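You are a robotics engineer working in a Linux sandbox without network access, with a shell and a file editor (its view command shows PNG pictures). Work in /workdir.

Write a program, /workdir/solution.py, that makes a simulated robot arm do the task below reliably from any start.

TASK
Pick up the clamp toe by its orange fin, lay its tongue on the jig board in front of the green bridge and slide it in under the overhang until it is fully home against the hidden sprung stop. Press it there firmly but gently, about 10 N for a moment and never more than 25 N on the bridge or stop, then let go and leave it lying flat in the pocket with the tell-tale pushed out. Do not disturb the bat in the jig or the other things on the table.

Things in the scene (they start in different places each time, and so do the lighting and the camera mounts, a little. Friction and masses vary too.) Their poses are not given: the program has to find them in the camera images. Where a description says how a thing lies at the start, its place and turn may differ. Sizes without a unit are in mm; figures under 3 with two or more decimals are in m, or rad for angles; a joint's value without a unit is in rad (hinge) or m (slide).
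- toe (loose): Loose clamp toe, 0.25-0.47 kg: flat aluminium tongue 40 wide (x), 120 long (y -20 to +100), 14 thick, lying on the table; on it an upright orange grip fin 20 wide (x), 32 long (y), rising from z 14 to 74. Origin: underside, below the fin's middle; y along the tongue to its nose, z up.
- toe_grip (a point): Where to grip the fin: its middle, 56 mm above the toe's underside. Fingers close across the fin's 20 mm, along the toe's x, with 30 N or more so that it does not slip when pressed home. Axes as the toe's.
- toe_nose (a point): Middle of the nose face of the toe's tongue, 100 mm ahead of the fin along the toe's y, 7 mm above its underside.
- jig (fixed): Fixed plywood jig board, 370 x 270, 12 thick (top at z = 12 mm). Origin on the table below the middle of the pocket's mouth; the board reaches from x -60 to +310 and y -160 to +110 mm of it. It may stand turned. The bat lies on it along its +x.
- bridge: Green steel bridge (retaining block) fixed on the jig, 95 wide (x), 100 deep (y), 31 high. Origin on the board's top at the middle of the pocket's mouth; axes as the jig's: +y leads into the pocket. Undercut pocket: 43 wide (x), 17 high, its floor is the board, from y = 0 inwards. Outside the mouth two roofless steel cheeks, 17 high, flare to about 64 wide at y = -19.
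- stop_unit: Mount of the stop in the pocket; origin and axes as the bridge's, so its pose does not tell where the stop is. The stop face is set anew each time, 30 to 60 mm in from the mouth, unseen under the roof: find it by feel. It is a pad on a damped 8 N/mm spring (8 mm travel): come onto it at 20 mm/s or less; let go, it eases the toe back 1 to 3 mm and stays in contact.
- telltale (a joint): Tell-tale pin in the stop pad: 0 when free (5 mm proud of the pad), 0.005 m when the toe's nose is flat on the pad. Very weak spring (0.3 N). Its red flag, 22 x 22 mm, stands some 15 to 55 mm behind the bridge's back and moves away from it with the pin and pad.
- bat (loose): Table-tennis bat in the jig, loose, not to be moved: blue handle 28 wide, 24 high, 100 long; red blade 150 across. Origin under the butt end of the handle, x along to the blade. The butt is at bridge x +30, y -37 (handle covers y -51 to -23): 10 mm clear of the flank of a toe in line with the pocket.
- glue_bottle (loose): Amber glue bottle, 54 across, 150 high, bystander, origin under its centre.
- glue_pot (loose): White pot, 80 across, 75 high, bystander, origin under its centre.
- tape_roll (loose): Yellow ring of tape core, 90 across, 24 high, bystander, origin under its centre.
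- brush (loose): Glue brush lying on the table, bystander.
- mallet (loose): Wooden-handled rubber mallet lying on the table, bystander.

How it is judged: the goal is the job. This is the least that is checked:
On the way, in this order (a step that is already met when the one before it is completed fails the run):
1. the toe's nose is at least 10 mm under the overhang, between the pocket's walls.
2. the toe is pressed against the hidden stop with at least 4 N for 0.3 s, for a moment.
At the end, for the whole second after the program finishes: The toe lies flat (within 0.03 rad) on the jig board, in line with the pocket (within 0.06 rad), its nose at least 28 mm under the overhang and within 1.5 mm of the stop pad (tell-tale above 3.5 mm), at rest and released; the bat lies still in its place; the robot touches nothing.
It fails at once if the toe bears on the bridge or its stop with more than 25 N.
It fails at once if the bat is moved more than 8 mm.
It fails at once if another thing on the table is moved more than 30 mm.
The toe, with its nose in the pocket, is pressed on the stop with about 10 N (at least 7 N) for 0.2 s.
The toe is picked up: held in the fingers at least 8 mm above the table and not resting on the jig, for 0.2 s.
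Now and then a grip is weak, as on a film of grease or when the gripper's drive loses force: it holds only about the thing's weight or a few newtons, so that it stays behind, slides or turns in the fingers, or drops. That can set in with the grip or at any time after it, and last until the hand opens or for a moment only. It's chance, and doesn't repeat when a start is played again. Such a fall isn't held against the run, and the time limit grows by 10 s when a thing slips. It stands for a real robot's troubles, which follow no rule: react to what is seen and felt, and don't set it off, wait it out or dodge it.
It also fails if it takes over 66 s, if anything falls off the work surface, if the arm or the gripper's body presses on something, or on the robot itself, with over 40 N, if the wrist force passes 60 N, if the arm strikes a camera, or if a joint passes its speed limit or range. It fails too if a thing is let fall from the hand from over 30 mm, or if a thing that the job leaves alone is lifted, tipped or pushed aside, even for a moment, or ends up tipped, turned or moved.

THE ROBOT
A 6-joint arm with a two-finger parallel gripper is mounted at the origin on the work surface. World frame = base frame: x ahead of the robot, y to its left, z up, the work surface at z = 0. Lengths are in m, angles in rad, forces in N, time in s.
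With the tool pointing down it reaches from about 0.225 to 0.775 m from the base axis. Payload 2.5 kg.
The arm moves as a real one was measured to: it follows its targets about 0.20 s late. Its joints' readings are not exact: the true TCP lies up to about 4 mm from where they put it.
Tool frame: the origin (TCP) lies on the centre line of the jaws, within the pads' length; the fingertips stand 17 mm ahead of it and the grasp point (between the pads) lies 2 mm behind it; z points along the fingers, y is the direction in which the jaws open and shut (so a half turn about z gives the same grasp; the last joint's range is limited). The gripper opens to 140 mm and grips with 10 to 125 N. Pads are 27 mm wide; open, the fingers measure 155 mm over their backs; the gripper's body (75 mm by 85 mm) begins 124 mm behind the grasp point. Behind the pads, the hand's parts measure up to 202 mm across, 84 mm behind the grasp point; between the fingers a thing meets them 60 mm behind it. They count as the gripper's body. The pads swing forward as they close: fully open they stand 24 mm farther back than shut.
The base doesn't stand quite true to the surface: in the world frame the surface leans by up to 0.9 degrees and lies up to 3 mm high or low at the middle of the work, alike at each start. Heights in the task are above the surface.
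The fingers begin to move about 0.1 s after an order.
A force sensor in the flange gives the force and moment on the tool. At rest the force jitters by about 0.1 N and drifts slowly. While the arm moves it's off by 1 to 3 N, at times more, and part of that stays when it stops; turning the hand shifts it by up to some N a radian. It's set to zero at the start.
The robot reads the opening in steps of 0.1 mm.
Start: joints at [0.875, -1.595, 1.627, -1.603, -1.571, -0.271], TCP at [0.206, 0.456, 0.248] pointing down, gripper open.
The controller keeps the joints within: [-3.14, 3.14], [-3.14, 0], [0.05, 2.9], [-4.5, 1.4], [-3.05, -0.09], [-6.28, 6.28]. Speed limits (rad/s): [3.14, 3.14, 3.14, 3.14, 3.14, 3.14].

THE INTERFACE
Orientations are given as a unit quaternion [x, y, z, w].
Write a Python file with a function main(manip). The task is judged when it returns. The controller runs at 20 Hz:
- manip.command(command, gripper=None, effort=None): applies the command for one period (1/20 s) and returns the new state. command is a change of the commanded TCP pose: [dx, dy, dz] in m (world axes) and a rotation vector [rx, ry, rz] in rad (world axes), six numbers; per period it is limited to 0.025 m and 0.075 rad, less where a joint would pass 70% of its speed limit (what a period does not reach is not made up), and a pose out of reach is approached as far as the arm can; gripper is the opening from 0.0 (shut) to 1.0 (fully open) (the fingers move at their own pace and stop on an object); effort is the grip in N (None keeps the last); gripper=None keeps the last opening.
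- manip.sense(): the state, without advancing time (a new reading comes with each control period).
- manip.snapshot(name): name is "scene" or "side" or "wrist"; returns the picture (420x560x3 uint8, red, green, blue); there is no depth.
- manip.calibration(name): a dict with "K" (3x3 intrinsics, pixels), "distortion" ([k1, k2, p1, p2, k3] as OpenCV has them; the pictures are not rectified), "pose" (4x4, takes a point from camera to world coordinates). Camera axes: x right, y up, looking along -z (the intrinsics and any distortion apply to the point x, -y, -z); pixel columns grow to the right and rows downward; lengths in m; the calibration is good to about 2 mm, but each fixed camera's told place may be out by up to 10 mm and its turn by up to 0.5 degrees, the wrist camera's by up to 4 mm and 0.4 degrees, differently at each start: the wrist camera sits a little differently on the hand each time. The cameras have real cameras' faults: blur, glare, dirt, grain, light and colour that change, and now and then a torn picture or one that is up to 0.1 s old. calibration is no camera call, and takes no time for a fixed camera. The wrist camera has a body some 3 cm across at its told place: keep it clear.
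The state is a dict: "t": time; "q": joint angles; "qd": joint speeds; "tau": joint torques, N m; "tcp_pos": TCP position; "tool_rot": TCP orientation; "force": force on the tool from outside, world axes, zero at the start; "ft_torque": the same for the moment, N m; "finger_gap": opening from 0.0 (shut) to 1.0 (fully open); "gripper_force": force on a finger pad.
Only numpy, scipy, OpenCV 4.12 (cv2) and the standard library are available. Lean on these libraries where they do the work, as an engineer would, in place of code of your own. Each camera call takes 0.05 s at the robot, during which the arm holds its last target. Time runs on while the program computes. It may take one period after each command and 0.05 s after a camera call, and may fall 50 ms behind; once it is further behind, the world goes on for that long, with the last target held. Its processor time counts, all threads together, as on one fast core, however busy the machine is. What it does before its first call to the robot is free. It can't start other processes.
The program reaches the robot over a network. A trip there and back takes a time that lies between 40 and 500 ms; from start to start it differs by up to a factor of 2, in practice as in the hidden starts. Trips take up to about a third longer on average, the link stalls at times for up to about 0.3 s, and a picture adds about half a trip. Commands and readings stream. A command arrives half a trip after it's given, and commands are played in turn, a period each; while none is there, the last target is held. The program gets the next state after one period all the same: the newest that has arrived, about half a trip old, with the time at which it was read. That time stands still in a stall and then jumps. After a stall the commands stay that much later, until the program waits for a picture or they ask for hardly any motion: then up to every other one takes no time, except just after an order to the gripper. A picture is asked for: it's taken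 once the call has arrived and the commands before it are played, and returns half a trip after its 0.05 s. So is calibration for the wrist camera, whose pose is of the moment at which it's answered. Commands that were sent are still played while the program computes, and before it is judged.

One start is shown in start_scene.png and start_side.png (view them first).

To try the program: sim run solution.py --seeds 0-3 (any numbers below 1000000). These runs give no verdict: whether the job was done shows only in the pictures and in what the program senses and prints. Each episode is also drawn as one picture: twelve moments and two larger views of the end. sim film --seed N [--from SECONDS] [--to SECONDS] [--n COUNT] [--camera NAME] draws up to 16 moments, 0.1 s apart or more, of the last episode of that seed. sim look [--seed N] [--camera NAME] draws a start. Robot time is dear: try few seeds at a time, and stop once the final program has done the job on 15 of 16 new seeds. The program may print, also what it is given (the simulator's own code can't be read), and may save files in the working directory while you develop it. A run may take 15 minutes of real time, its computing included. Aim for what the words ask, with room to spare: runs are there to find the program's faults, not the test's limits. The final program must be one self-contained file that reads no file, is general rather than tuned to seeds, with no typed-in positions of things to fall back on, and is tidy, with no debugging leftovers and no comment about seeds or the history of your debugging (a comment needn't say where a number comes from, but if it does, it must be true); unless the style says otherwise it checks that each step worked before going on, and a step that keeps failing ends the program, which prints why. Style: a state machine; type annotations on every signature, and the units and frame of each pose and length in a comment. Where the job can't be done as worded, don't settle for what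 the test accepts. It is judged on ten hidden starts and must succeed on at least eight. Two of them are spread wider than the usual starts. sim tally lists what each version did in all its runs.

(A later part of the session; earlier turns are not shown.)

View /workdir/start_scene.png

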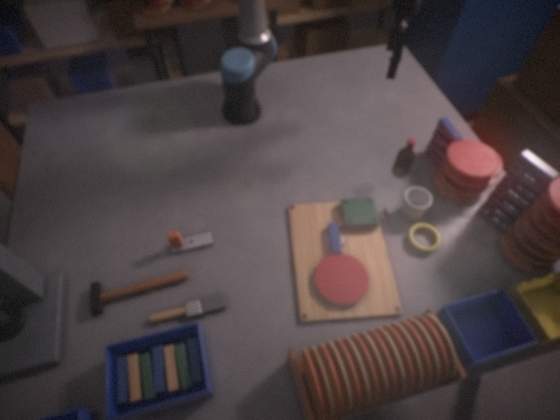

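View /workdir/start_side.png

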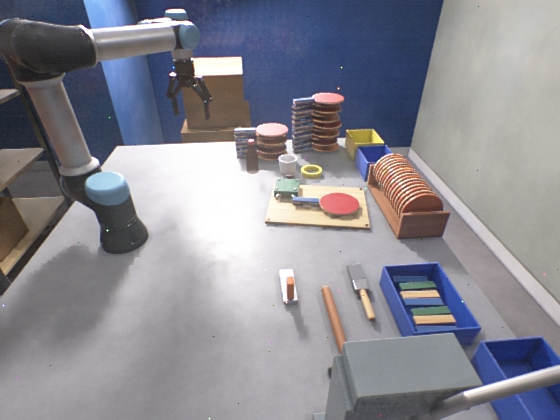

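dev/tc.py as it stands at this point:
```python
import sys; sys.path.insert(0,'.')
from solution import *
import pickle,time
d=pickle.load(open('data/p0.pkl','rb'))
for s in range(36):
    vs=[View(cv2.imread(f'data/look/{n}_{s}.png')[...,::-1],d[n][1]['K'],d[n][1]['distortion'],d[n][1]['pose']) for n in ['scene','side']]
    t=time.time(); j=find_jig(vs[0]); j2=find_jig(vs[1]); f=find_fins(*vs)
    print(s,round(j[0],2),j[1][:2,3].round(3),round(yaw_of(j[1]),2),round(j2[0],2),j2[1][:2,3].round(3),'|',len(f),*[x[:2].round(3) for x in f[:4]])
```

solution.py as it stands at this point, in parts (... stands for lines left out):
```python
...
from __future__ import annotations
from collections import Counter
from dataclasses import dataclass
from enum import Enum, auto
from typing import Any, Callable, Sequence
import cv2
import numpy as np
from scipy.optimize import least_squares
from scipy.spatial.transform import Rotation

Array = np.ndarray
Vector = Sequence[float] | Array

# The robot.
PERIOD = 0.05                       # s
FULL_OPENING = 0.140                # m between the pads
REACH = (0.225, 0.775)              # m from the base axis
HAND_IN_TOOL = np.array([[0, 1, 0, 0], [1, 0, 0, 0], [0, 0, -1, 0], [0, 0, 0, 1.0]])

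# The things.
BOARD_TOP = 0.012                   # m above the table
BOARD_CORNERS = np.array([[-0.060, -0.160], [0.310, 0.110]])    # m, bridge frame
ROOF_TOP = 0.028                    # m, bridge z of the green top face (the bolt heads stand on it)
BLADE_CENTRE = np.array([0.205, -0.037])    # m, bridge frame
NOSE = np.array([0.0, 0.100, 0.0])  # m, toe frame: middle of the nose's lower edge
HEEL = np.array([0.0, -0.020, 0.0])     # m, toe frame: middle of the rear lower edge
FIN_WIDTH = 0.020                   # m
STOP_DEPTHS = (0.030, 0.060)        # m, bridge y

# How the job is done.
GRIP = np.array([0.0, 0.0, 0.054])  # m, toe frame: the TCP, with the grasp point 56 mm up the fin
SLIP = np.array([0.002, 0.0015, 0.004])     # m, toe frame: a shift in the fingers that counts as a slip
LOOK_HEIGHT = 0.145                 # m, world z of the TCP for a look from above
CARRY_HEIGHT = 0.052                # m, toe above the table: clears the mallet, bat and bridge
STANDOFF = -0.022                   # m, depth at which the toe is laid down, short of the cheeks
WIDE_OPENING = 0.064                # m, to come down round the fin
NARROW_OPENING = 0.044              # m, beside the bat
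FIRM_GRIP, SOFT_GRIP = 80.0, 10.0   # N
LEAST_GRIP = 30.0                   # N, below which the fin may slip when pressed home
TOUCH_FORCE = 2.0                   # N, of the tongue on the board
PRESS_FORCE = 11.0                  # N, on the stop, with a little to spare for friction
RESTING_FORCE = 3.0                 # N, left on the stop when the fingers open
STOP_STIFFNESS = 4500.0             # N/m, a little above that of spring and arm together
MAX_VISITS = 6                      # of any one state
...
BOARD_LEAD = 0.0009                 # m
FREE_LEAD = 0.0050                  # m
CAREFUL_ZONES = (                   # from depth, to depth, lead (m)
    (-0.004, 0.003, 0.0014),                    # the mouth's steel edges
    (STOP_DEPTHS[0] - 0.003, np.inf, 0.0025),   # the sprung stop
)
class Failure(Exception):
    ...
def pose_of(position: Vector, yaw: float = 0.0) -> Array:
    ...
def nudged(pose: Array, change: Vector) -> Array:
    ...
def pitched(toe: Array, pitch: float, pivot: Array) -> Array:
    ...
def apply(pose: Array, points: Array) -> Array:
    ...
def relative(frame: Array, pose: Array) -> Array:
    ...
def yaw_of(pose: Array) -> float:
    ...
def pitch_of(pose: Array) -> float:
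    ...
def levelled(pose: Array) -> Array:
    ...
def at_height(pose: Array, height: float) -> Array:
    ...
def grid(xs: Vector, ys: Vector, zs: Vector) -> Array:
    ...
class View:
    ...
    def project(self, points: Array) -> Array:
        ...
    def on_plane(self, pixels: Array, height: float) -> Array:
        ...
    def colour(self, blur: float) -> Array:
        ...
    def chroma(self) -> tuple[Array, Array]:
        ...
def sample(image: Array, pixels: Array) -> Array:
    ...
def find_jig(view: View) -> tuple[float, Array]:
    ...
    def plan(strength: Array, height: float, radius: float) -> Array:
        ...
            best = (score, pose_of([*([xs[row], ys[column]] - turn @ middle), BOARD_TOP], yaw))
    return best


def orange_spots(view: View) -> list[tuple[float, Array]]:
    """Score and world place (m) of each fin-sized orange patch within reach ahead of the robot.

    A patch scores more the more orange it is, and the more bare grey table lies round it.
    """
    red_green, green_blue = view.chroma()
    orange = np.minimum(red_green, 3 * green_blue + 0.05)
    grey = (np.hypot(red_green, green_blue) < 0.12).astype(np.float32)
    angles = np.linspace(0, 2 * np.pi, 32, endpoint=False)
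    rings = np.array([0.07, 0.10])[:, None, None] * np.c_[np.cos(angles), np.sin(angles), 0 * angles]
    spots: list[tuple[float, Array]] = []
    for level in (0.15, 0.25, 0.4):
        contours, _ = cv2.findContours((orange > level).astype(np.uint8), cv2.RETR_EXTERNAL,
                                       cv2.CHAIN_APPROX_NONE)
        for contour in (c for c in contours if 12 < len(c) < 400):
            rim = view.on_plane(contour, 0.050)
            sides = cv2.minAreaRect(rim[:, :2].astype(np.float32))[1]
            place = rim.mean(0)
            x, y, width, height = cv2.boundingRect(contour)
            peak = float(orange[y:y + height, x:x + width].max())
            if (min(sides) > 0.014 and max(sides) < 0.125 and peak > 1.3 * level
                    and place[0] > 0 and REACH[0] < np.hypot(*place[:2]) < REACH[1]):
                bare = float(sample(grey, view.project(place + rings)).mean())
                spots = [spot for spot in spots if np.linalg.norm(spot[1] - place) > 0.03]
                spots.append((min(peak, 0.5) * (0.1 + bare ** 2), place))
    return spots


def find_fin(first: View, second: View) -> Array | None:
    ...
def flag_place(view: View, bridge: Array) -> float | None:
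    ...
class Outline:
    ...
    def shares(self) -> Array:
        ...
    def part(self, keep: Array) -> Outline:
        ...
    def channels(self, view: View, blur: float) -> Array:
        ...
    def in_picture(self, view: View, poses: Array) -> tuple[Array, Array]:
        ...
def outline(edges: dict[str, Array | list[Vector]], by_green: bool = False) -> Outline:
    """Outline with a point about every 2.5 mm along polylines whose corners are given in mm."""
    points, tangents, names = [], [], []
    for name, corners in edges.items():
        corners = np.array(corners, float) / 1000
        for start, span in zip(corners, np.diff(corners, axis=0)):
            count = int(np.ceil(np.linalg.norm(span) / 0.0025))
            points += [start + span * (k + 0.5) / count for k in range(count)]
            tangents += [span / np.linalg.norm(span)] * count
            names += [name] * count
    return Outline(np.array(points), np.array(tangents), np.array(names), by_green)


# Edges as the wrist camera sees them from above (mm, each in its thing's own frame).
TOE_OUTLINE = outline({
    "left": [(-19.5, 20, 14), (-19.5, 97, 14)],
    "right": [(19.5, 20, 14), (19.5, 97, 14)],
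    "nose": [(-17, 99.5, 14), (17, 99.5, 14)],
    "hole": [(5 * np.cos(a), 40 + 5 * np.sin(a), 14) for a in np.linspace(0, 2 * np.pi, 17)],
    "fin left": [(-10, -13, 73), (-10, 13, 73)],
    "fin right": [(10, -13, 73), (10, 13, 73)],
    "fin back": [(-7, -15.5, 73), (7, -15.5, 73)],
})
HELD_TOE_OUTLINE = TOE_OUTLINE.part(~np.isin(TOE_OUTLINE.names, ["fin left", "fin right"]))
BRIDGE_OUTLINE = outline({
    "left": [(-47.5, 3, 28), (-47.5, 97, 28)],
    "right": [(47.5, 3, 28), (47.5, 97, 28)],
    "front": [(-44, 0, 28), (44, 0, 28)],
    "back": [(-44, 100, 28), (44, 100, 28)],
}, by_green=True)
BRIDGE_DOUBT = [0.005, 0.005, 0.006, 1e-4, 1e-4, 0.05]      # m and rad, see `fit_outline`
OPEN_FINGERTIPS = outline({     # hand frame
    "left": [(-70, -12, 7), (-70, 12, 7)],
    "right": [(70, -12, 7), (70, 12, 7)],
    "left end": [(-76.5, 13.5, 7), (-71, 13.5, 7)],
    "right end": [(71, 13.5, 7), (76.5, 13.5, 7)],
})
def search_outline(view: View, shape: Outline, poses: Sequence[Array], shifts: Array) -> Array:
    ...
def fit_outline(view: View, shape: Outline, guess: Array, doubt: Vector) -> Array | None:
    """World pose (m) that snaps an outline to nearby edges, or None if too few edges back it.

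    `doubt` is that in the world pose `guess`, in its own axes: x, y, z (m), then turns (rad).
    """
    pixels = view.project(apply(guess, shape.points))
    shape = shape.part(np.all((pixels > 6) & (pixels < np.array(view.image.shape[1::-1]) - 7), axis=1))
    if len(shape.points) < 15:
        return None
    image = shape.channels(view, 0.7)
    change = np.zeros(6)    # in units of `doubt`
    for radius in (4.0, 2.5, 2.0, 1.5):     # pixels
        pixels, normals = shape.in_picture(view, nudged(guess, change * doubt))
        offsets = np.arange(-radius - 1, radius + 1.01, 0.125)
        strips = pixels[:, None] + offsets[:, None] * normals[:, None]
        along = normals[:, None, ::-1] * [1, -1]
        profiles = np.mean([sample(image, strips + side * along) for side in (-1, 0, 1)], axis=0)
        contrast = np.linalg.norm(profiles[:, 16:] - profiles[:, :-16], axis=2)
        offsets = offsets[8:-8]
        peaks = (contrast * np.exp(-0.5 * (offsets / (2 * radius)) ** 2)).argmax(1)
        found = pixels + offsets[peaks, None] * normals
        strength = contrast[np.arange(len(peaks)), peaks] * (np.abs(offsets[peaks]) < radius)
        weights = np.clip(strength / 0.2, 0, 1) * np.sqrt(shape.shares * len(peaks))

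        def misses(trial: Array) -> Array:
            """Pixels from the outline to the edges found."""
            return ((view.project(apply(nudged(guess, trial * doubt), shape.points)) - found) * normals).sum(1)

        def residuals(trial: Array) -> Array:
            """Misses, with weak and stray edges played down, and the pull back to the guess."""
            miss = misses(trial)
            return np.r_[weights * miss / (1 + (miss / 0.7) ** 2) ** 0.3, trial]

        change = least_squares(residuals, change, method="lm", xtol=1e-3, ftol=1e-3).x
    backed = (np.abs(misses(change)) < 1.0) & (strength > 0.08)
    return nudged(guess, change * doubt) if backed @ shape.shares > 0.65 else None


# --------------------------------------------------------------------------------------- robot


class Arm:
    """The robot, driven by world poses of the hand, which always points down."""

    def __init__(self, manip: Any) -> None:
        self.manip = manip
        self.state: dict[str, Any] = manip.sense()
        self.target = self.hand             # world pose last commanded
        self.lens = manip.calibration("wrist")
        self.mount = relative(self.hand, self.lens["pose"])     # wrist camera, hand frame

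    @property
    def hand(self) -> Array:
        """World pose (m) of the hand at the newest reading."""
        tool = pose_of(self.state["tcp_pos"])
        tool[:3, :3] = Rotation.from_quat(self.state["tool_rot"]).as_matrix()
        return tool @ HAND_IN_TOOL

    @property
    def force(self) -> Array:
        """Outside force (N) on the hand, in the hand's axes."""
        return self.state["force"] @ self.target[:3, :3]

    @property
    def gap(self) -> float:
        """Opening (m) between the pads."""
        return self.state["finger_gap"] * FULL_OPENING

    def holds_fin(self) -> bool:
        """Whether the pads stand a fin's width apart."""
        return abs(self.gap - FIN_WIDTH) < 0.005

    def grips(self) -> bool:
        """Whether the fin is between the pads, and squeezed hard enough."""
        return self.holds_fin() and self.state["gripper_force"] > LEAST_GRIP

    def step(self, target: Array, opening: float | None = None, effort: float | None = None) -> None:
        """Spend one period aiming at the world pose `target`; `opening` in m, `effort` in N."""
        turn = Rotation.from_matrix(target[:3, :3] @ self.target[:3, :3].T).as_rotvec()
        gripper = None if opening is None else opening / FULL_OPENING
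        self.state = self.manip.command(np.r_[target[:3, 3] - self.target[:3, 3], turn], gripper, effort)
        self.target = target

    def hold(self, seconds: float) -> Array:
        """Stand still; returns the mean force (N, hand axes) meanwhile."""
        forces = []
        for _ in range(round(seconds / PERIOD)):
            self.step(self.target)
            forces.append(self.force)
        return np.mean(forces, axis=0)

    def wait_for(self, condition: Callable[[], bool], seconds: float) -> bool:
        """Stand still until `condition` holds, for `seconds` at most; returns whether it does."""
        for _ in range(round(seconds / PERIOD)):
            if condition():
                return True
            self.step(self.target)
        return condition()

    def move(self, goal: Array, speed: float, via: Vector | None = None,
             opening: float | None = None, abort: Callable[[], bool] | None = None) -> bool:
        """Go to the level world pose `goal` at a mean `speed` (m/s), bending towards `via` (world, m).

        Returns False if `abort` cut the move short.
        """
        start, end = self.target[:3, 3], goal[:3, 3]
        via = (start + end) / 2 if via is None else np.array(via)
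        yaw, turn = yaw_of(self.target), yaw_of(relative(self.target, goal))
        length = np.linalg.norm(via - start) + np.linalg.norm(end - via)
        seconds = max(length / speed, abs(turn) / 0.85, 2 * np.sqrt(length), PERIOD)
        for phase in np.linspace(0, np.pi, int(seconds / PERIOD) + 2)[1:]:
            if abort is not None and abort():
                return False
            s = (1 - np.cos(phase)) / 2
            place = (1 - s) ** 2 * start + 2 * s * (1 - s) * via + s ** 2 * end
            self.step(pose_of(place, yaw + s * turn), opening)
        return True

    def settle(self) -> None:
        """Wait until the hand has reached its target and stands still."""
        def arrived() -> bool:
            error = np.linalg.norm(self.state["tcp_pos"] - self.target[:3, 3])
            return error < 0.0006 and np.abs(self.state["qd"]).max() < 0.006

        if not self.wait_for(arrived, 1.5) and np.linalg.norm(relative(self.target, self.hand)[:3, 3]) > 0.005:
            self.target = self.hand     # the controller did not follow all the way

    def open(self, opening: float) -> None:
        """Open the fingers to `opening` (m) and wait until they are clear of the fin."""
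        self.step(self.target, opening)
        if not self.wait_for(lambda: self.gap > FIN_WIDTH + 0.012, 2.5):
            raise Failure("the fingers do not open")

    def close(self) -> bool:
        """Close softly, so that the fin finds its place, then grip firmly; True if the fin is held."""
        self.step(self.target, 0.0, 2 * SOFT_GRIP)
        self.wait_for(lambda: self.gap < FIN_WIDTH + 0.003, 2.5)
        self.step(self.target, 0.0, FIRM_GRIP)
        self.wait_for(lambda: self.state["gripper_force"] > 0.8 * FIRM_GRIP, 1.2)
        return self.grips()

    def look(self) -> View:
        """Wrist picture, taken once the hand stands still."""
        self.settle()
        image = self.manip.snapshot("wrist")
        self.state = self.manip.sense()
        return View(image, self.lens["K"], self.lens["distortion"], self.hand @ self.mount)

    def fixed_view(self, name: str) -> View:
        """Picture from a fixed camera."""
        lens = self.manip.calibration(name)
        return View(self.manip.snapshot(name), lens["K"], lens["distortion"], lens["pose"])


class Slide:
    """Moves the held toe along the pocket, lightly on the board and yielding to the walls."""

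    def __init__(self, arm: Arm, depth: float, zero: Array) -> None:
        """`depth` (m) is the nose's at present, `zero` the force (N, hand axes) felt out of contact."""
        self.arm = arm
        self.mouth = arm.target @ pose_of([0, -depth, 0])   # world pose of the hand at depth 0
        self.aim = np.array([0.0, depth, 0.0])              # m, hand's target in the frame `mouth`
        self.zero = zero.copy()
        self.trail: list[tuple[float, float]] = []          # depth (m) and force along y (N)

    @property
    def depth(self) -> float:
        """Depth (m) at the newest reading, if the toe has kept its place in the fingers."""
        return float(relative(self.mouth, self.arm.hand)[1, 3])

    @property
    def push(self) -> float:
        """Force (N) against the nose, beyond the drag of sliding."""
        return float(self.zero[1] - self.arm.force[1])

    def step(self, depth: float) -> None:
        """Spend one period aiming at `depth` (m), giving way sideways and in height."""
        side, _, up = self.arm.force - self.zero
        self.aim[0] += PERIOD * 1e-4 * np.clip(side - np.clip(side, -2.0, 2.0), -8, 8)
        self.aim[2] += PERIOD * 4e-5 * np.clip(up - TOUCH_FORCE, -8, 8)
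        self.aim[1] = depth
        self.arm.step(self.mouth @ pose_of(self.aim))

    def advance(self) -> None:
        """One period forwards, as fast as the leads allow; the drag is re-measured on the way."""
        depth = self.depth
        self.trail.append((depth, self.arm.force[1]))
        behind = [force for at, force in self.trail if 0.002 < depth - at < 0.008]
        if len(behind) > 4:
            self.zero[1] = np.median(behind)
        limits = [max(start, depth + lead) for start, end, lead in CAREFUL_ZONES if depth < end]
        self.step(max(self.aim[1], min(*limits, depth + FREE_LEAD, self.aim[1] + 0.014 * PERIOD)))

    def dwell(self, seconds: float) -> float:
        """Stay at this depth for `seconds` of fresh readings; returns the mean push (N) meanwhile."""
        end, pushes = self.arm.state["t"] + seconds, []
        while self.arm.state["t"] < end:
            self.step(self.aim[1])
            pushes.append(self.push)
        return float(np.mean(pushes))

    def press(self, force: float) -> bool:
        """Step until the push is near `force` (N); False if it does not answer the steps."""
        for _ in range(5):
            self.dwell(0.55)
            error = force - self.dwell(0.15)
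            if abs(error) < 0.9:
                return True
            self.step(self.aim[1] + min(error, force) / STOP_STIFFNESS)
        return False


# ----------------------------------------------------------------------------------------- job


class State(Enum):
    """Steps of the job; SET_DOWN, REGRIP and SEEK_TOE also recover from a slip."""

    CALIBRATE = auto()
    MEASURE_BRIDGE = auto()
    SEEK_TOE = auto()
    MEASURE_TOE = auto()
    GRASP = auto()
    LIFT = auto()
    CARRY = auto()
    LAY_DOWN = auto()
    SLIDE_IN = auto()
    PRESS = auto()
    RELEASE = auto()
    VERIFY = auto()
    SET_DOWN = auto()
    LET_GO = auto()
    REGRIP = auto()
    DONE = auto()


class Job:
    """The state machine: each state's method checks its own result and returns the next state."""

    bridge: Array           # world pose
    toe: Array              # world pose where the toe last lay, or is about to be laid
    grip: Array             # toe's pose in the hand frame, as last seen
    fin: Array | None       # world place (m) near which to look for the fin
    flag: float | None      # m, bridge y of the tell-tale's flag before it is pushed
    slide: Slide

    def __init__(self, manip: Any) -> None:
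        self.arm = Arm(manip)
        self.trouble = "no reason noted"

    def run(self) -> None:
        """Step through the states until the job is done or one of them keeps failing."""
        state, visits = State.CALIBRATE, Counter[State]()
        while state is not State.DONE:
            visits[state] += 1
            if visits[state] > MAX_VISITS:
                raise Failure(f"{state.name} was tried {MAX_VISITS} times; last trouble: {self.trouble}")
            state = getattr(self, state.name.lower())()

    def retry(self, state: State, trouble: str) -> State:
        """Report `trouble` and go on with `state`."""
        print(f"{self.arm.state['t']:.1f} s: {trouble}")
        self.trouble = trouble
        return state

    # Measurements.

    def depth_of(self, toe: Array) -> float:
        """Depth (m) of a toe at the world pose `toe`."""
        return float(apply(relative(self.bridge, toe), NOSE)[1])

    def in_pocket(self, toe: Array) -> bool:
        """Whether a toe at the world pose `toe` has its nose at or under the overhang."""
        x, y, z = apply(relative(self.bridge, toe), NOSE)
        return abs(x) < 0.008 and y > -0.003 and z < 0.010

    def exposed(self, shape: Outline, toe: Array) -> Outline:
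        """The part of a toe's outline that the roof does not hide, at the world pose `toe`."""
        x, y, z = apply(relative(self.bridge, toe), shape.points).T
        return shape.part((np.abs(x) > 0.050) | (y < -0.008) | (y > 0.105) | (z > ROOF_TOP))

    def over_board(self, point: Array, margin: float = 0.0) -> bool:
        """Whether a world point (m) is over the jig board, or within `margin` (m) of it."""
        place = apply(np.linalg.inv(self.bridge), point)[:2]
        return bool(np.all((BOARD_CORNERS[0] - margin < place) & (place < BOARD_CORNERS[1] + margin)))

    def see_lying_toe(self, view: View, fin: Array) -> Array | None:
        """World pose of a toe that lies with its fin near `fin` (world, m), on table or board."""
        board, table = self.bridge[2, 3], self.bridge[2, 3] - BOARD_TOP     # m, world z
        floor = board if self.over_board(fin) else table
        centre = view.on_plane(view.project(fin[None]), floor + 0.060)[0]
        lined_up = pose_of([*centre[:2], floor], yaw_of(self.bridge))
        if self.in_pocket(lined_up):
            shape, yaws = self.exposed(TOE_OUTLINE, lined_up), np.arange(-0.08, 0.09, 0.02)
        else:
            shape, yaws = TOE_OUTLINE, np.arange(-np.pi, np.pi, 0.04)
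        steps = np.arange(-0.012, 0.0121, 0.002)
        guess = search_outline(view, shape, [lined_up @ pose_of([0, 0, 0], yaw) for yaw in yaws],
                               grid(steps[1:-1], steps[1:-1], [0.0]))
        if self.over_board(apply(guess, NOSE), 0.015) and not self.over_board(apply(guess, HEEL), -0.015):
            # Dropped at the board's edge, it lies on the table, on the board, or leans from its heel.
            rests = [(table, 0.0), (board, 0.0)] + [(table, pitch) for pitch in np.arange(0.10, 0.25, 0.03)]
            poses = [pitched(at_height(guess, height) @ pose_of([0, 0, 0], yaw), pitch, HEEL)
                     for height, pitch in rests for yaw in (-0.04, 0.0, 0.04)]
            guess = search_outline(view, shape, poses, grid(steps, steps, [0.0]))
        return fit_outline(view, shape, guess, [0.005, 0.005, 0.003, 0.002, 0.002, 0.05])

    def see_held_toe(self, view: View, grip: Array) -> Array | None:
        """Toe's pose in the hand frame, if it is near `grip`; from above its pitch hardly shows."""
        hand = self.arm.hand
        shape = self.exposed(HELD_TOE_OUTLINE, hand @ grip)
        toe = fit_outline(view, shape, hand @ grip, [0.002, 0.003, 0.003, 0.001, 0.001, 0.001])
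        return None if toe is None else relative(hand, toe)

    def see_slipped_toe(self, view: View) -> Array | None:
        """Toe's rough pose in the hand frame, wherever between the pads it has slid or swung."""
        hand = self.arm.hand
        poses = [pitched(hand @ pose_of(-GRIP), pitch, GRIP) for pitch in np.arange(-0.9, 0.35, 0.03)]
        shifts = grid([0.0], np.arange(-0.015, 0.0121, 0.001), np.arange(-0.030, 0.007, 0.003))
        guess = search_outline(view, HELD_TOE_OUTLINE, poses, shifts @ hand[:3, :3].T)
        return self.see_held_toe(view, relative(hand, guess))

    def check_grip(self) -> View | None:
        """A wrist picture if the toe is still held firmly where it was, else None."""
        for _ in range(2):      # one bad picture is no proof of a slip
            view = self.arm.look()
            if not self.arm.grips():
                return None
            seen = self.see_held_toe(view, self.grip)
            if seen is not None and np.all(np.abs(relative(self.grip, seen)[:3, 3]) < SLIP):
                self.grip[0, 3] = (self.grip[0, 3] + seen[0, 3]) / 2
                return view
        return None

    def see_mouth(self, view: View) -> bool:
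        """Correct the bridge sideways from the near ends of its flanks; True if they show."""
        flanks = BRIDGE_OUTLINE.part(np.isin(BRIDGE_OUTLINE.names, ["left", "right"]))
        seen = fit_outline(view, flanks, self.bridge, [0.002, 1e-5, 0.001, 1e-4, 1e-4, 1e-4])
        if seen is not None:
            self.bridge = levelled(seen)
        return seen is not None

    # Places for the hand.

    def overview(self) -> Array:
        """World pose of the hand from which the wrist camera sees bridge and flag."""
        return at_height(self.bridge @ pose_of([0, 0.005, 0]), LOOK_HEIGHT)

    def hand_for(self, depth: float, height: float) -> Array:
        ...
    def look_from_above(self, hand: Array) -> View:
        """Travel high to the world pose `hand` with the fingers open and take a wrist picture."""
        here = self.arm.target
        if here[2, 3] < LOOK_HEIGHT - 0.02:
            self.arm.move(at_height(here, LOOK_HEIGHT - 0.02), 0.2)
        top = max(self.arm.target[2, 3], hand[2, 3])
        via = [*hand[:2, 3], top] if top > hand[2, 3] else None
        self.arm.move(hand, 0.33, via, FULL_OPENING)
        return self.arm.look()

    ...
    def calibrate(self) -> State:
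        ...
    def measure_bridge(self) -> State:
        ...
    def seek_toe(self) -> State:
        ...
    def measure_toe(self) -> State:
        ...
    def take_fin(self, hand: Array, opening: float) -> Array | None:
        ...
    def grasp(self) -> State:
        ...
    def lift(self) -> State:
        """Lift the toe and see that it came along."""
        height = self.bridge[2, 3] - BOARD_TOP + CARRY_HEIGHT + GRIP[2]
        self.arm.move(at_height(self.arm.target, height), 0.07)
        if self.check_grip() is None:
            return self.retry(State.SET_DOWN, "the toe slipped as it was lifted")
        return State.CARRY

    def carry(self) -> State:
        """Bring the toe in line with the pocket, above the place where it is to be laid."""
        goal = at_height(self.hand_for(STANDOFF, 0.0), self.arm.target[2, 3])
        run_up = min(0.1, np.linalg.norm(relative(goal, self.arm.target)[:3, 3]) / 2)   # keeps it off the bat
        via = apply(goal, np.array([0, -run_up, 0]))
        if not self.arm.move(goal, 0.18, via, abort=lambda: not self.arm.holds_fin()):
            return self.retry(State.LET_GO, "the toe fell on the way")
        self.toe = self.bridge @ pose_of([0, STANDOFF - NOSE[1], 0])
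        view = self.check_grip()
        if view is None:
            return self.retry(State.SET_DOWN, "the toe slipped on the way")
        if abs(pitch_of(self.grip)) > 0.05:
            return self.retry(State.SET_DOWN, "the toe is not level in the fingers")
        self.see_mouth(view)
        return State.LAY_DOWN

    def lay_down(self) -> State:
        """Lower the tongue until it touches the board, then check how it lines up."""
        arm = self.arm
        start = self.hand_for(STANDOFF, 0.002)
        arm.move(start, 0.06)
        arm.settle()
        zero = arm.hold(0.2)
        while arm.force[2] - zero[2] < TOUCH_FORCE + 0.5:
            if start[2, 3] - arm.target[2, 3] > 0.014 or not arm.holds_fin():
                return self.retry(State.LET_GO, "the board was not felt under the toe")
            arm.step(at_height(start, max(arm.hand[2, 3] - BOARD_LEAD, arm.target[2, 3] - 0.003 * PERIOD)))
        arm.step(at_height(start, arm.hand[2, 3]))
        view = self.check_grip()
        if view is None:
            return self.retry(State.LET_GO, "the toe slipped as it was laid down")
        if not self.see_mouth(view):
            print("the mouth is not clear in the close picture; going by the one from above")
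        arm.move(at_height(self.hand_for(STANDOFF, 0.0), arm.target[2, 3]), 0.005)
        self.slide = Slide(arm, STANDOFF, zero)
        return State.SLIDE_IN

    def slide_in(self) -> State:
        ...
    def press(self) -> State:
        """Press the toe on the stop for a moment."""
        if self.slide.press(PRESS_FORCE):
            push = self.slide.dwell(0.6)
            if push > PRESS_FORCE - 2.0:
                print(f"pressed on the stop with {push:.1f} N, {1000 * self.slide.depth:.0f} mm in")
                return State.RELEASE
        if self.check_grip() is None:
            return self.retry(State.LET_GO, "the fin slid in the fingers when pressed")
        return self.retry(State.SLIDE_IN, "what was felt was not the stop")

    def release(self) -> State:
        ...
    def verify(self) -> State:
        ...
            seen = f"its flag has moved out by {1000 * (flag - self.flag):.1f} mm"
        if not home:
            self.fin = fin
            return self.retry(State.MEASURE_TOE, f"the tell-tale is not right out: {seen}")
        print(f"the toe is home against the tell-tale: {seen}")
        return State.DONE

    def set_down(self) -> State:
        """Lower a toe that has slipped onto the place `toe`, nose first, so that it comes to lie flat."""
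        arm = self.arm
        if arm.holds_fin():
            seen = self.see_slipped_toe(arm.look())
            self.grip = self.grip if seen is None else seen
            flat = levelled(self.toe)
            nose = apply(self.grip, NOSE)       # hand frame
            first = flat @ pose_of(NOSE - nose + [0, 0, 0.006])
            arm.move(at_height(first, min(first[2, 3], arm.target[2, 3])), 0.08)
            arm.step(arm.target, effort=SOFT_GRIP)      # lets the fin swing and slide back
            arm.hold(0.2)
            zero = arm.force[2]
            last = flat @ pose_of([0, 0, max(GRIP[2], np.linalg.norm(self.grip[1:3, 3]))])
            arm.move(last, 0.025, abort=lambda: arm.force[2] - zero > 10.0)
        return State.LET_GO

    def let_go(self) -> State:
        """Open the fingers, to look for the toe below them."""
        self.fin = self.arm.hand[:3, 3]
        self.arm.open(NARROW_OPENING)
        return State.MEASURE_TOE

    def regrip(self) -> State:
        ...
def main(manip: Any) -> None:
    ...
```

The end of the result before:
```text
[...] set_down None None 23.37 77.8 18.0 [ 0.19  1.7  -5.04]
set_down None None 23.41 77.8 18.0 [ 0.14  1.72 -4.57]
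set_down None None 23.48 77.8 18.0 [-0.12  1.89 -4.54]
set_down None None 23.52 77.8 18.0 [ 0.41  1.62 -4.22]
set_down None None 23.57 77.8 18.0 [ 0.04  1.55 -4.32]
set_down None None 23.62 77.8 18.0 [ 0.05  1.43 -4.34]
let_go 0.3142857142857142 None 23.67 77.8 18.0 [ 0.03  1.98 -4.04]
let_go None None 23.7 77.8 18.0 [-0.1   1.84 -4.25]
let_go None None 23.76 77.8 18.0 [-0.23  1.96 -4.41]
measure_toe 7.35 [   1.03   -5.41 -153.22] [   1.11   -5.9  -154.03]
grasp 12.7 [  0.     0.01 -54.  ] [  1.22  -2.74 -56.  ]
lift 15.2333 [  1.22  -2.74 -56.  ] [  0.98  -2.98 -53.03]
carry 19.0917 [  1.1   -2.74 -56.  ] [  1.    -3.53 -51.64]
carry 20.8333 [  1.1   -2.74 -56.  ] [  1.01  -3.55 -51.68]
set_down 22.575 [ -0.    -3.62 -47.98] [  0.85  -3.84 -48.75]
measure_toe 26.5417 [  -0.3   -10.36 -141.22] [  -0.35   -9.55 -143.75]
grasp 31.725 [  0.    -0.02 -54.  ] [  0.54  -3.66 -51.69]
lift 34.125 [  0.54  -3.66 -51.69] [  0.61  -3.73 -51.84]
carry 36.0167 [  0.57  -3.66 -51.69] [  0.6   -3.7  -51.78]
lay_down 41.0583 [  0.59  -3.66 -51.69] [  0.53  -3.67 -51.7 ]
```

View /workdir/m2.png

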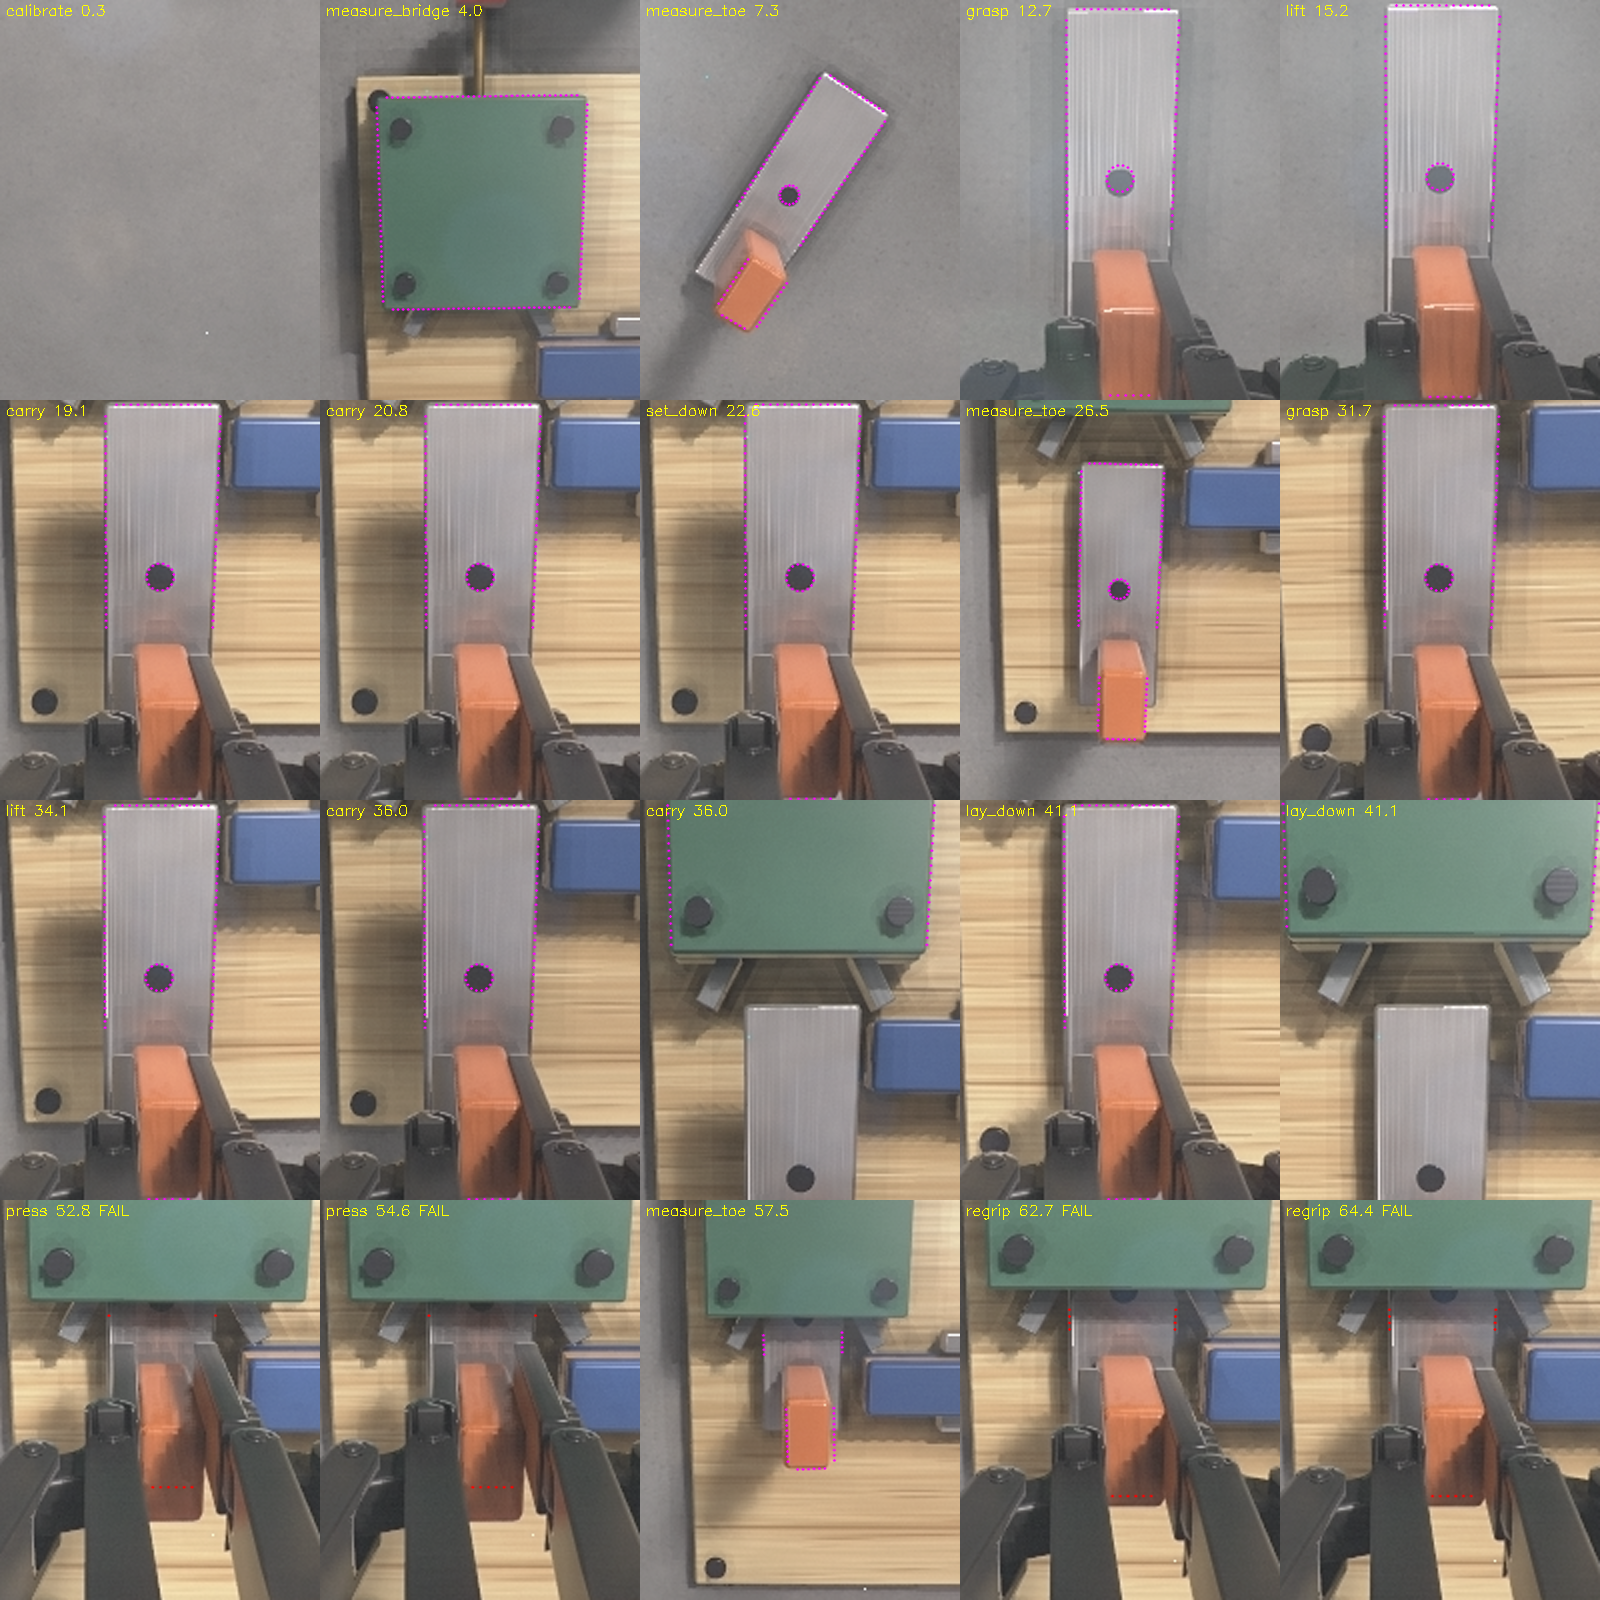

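```bash
cd /workdir; python3 - <<'E'
exec(open('dev/ed.py').read())
rep("FULL_OPENING = 0.140 ","MAX_SHIFT, MAX_TURN = 0.024, 0.07   # m and rad per period, just inside the controller's limits\nFULL_OPENING = 0.140 ")
between("SLIP = np","LOOK_HEIGHT","")
rep("FIRM_GRIP, SOFT_GRIP = 80.0, 10.0   # N","LOOSE_OPENING = 0.0197              # m: the pads bear the toe's weight but let it swing and slide\nFIRM_GRIP, SOFT_GRIP = 60.0, 20.0   # N")
rep("2 * SOFT_GRIP","SOFT_GRIP")
rep("STANDOFF = -0.022 ","GATE = BOARD_CORNERS[0, 1] - 0.020  # m, depth at which the grip is checked, short of the board's edge\nSTANDOFF = -0.022 ")
between("        turn = Rotation.from_matrix(target","    def hold",'''        shift = target[:3, 3] - self.target[:3, 3]
        turn = Rotation.from_matrix(target[:3, :3] @ self.target[:3, :3].T).as_rotvec()
        share = 1 / max(1.0, np.linalg.norm(shift) / MAX_SHIFT, np.linalg.norm(turn) / MAX_TURN)
        gripper = None if opening is None else opening / FULL_OPENING
        self.state = self.manip.command(share * np.r_[shift, turn], gripper, effort)
        commanded = pose_of(self.target[:3, 3] + share * shift)
        commanded[:3, :3] = Rotation.from_rotvec(share * turn).as_matrix() @ self.target[:3, :3]
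        self.target = commanded

''')
between("        def arrived()","    def open(",'''        def still() -> bool:
            return np.abs(self.state["qd"]).max() < 0.006

        def arrived() -> bool:
            return still() and np.linalg.norm(self.state["tcp_pos"] - self.target[:3, 3]) < 0.0006

        if not self.wait_for(arrived, 1.5) and still():
            self.target = self.hand     # the controller held a joint back and did not make it up

''')
rep("self.arm.move(hand, 0.33,","self.arm.move(hand, 0.28,")
# outline
rep('''    "fin left": [''','''    "fin foot": [(-7, 16, 14), (7, 16, 14)],
    "fin left": [''')
rep('''    if len(shape.points) < 15:''','''    if len(shape.points) < 10:''')
between("    def see_held_toe","    def see_mouth",'''    def see_held_toe(self, view: View, grip: Array) -> Array | None:
        """Toe's pose in the hand frame, if it is near `grip`; from above its pitch hardly shows."""
        hand = self.arm.hand
        shape = self.exposed(HELD_TOE_OUTLINE, hand @ grip)
        shifts = grid([0.0], np.arange(-0.008, 0.0081, 0.0005), np.arange(-0.006, 0.0061, 0.001))
        guess = search_outline(view, shape, [hand @ grip], shifts @ hand[:3, :3].T)
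        toe = fit_outline(view, shape, guess, [0.002, 0.003, 0.002, 0.001, 0.001, 0.001])
        return None if toe is None else relative(hand, toe)

    def check_grip(self) -> View | None:
        """A wrist picture if the toe is still held firmly where it was, else None."""
        for _ in range(2):      # one bad picture is no proof of a slip
            view = self.arm.look()
            if not self.arm.grips():
                return None
            seen = self.see_held_toe(view, self.grip)
            if seen is None:
                continue
            then, now = (view.project(apply(self.arm.hand @ grip, HELD_TOE_OUTLINE.points))
                         for grip in (self.grip, seen))
            if np.abs(now - then)[:, 1].max() < 2.5:    # pixel rows, about 0.7 mm each
                self.grip[0, 3] = (self.grip[0, 3] + seen[0, 3]) / 2
                return view
        return None

''')
between("    def carry(self)","    def lay_down",'''    def carry(self) -> State:
        """Bring the toe in line with the pocket, above the place where it is to be laid.

        A toe that has swung down in the fingers would catch on the board's edge, so the grip is
        checked just short of it.
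        """
        arm = self.arm
        goal = at_height(self.hand_for(STANDOFF, 0.0), arm.target[2, 3])
        x, y = relative(goal, arm.target)[:2, 3]
        gate = GATE - STANDOFF
        legs = [(goal @ pose_of([x * gate / y, gate, 0]), 0.16), (goal, 0.10)] if y < gate - 0.03 else [(goal, 0.10)]
        for end, speed in legs:
            x, y = relative(end, arm.target)[:2, 3]
            via = apply(end, np.array([0, -np.hypot(x, y) / 2, 0])) if end is goal else None    # clear of the bat
            view = self.check_grip() if arm.move(end, speed, via, abort=self.guard()) else None
            if view is None:
                return self.retry(State.SET_DOWN, "the toe slipped or caught on the way")
        if abs(pitch_of(self.grip)) > 0.05:
            return self.retry(State.SET_DOWN, "the toe is not level in the fingers")
        self.see_mouth(view)
        return State.LAY_DOWN

''')
rep('''    # Places for the hand.
''','''    def guard(self) -> Callable[[], bool]:
        """A test for breaking off a move with the toe: the grip has failed, or something is in the way."""
        zero = self.arm.force
        return lambda: not self.arm.grips() or np.linalg.norm(self.arm.force - zero) > 9.0

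    # Places for the hand.
''')
rep('''        arm.move(start, 0.06)
''','''        if not arm.move(start, 0.045, abort=self.guard()):
            return self.retry(State.SET_DOWN, "the toe slipped or caught as it was lowered")
''')
rep('''        if self.check_grip() is None:
            return self.retry(State.LET_GO, "the fin slid in the fingers when pressed")
        return self.retry(State.SLIDE_IN, "what was felt was not the stop")''','''        return self.retry(State.LET_GO, "the force on the stop did not build up")''')
between("    def set_down","    def let_go",'''    def set_down(self) -> State:
        """Lower a toe that has slipped, held loosely and drawn back a little, so that it comes to lie flat."""
        arm = self.arm
        arm.step(arm.target, LOOSE_OPENING if arm.holds_fin() else None)
        arm.hold(0.4)
        if arm.gap > FIN_WIDTH - 0.005 and arm.state["gripper_force"] > 1.0:
            back = arm.target @ pose_of([0, -0.030, 0])
            low = at_height(back, self.floor_at(back[:3, 3]) + GRIP[2] + 0.002)
            arm.move(low, 0.05, via=back[:3, 3])
            arm.settle()
        return State.LET_GO

''')
rep('''    def see_lying_toe''','''    def floor_at(self, point: Array) -> float:
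        """World z (m) of the board or the table below a world point (m)."""
        return self.bridge[2, 3] - (0.0 if self.over_board(point) else BOARD_TOP)

    def see_lying_toe''')
rep('''        board, table = self.bridge[2, 3], self.bridge[2, 3] - BOARD_TOP     # m, world z
        floor = board if self.over_board(fin) else table
''','''        floor = self.floor_at(fin)
''')
rep('''            rests = [''','''            board, table = self.bridge[2, 3], self.bridge[2, 3] - BOARD_TOP     # m, world z
            rests = [''')
rep("        self.toe = self.bridge @ pose_of([0, STANDOFF - NOSE[1], 0])\n","",0)
rep("# world pose where the toe last lay, or is about to be laid","# world pose where the toe was last seen lying")
rep("for _ in range(5):\n            self.dwell","for _ in range(4):\n            self.dwell")
# brightness in the fin score
rep("A patch scores more the more orange it is, and the more bare grey table lies round it.","A patch scores more the brighter an orange it is, and the more bare grey table lies round it.")
rep("    angles = np.linspace(0, 2 * np.pi, 32","    bright = orange * np.minimum(view.colour(1.1)[..., 0], 1.2) ** 2\n    angles = np.linspace(0, 2 * np.pi, 32")
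rep("spots.append((min(peak, 0.5) * (0.1 + bare ** 2), place))","spots.append((min(float(bright[box].max()), 0.6) * (0.2 + bare ** 2), place))")
rep("            peak = float(orange[y:y + height, x:x + width].max())\n","            box = np.s_[y:y + height, x:x + width]\n")
rep("peak > 1.3 * level","orange[box].max() > 1.3 * level")
save()
E
cat > dev/tc.py <<'E'
import sys; sys.path.insert(0,'.')
from solution import *
import pickle,time,glob
d=pickle.load(open('data/p0.pkl','rb'))
def rep(tag,vs):
    a,b=map(orange_spots,vs); f=find_fin(*vs)
    both=[(x+y,(p+q)/2) for x,p in a for y,q in b if np.linalg.norm(p-q)<0.06]; al=sorted(both+a+b,key=lambda s:-s[0])
    o=[s for s in al if np.linalg.norm(s[1]-al[0][1])>0.08]
    print(tag,round(al[0][0],2),al[0][1][:2].round(2),'| next',*( (round(o[0][0],2),o[0][1][:2].round(2)) if o else ''))
for s in range(36):
    rep(s,[View(cv2.imread(f'data/look/{n}_{s}.png')[...,::-1],d[n][1]['K'],d[n][1]['distortion'],d[n][1]['pose']) for n in ['scene','side']])
for fn in sorted(glob.glob('data/r_*.pkl')):
    P=[p for p in pickle.load(open(fn,'rb'))['pics'] if p[1]]
    for i in range(0,min(len(P),4),2): rep(fn,[View(*p[2:6]) for p in P[i:i+2]])
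E
python3 dev/tc.py
```

```text
0 1.14 [ 0.48 -0.16] | next 0.06 [0.62 0.45]
1 1.3 [ 0.51 -0.48] | next 0.35 [0.37 0.45]
2 1.29 [ 0.45 -0.37] | next 0.15 [0.39 0.44]
3 1.28 [ 0.47 -0.31] | next 0.12 [0.41 0.45]
4 1.2 [ 0.45 -0.43] | next 0.21 [0.57 0.07]
5 0.72 [ 0.36 -0.3 ] | next 0.22 [0.64 0.43]
6 1.42 [ 0.48 -0.39] | next
7 1.11 [ 0.46 -0.43] | next 0.22 [0.63 0.05]
8 1.16 [ 0.36 -0.36] | next 0.1 [0.52 0.44]
9 1.33 [ 0.4  -0.31] | next 0.23 [0.57 0.51]
10 0.72 [ 0.38 -0.35] | next 0.08 [0.59 0.41]
11 1.2 [ 0.46 -0.31] | next 0.09 [0.4  0.51]
12 1.15 [ 0.56 -0.3 ] | next 0.39 [0.55 0.44]
13 1.33 [ 0.55 -0.22] | next 0.13 [0.43 0.43]
14 1.42 [ 0.37 -0.29] | next 0.24 [0.64 0.02]
15 1.44 [ 0.41 -0.32] | next 0.39 [0.55 0.52]
16 1.29 [ 0.45 -0.24] | next 0.23 [0.53 0.54]
17 1.41 [ 0.49 -0.48] | next 0.04 [0.53 0.  ]
18 1.07 [ 0.46 -0.27] | next 0.21 [ 0.62 -0.1 ]
19 1.29 [ 0.38 -0.36] | next 0.25 [0.44 0.38]
20 1.32 [ 0.49 -0.39] | next 0.2 [0.52 0.55]
21 0.95 [ 0.46 -0.24] | next 0.38 [ 0.61 -0.46]
22 0.71 [ 0.32 -0.28] | next 0.26 [0.65 0.41]
23 1.29 [ 0.54 -0.28] | next 0.06 [ 0.61 -0.01]
24 0.72 [ 0.45 -0.17] | next 0.16 [0.62 0.46]
25 1.25 [ 0.51 -0.3 ] | next 0.21 [0.45 0.47]
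26 0.98 [ 0.44 -0.43] | next 0.06 [0.46 0.48]
27 1.1 [ 0.44 -0.17] | next 0.07 [0.55 0.48]
28 1.21 [ 0.5  -0.19] | next 0.2 [0.6  0.27]
29 0.64 [ 0.4  -0.32] | next
30 1.36 [ 0.45 -0.34] | next 0.12 [0.52 0.43]
31 0.96 [ 0.56 -0.45] | next 0.07 [0.54 0.45]
32 1.18 [ 0.55 -0.44] | next 0.38 [ 0.66 -0.41]
33 0.72 [ 0.48 -0.26] | next 0.15 [0.43 0.44]
34 1.32 [ 0.47 -0.24] | next 0.26 [0.52 0.56]
35 1.19 [ 0.43 -0.22] | next 0.16 [0.36 0.46]
data/r_0.pkl 1.3 [ 0.5  -0.46] | next 0.4 [0.41 0.45]
data/r_1.pkl 1.14 [ 0.48 -0.16] | next 0.05 [0.51 0.55]
data/r_2.pkl 1.14 [ 0.37 -0.31] | next 0.22 [0.61 0.46]
data/r_3.pkl 1.33 [ 0.46 -0.37] | next 0.15 [0.42 0.41]
data/r_4.pkl 1.28 [ 0.48 -0.3 ] | next 0.12 [0.44 0.43]
data/r_5.pkl 1.21 [ 0.43 -0.43] | next 0.28 [0.49 0.14]
data/r_6.pkl 1.11 [ 0.44 -0.43] | next 0.22 [0.47 0.12]
data/r_7.pkl 1.15 [ 0.36 -0.36] | next 0.1 [0.52 0.42]
data/r_7.pkl 0.31 [0.52 0.01] | next 0.22 [0.53 0.43]
data/r_8.pkl 1.32 [ 0.41 -0.29] | next 0.21 [0.56 0.52]
```

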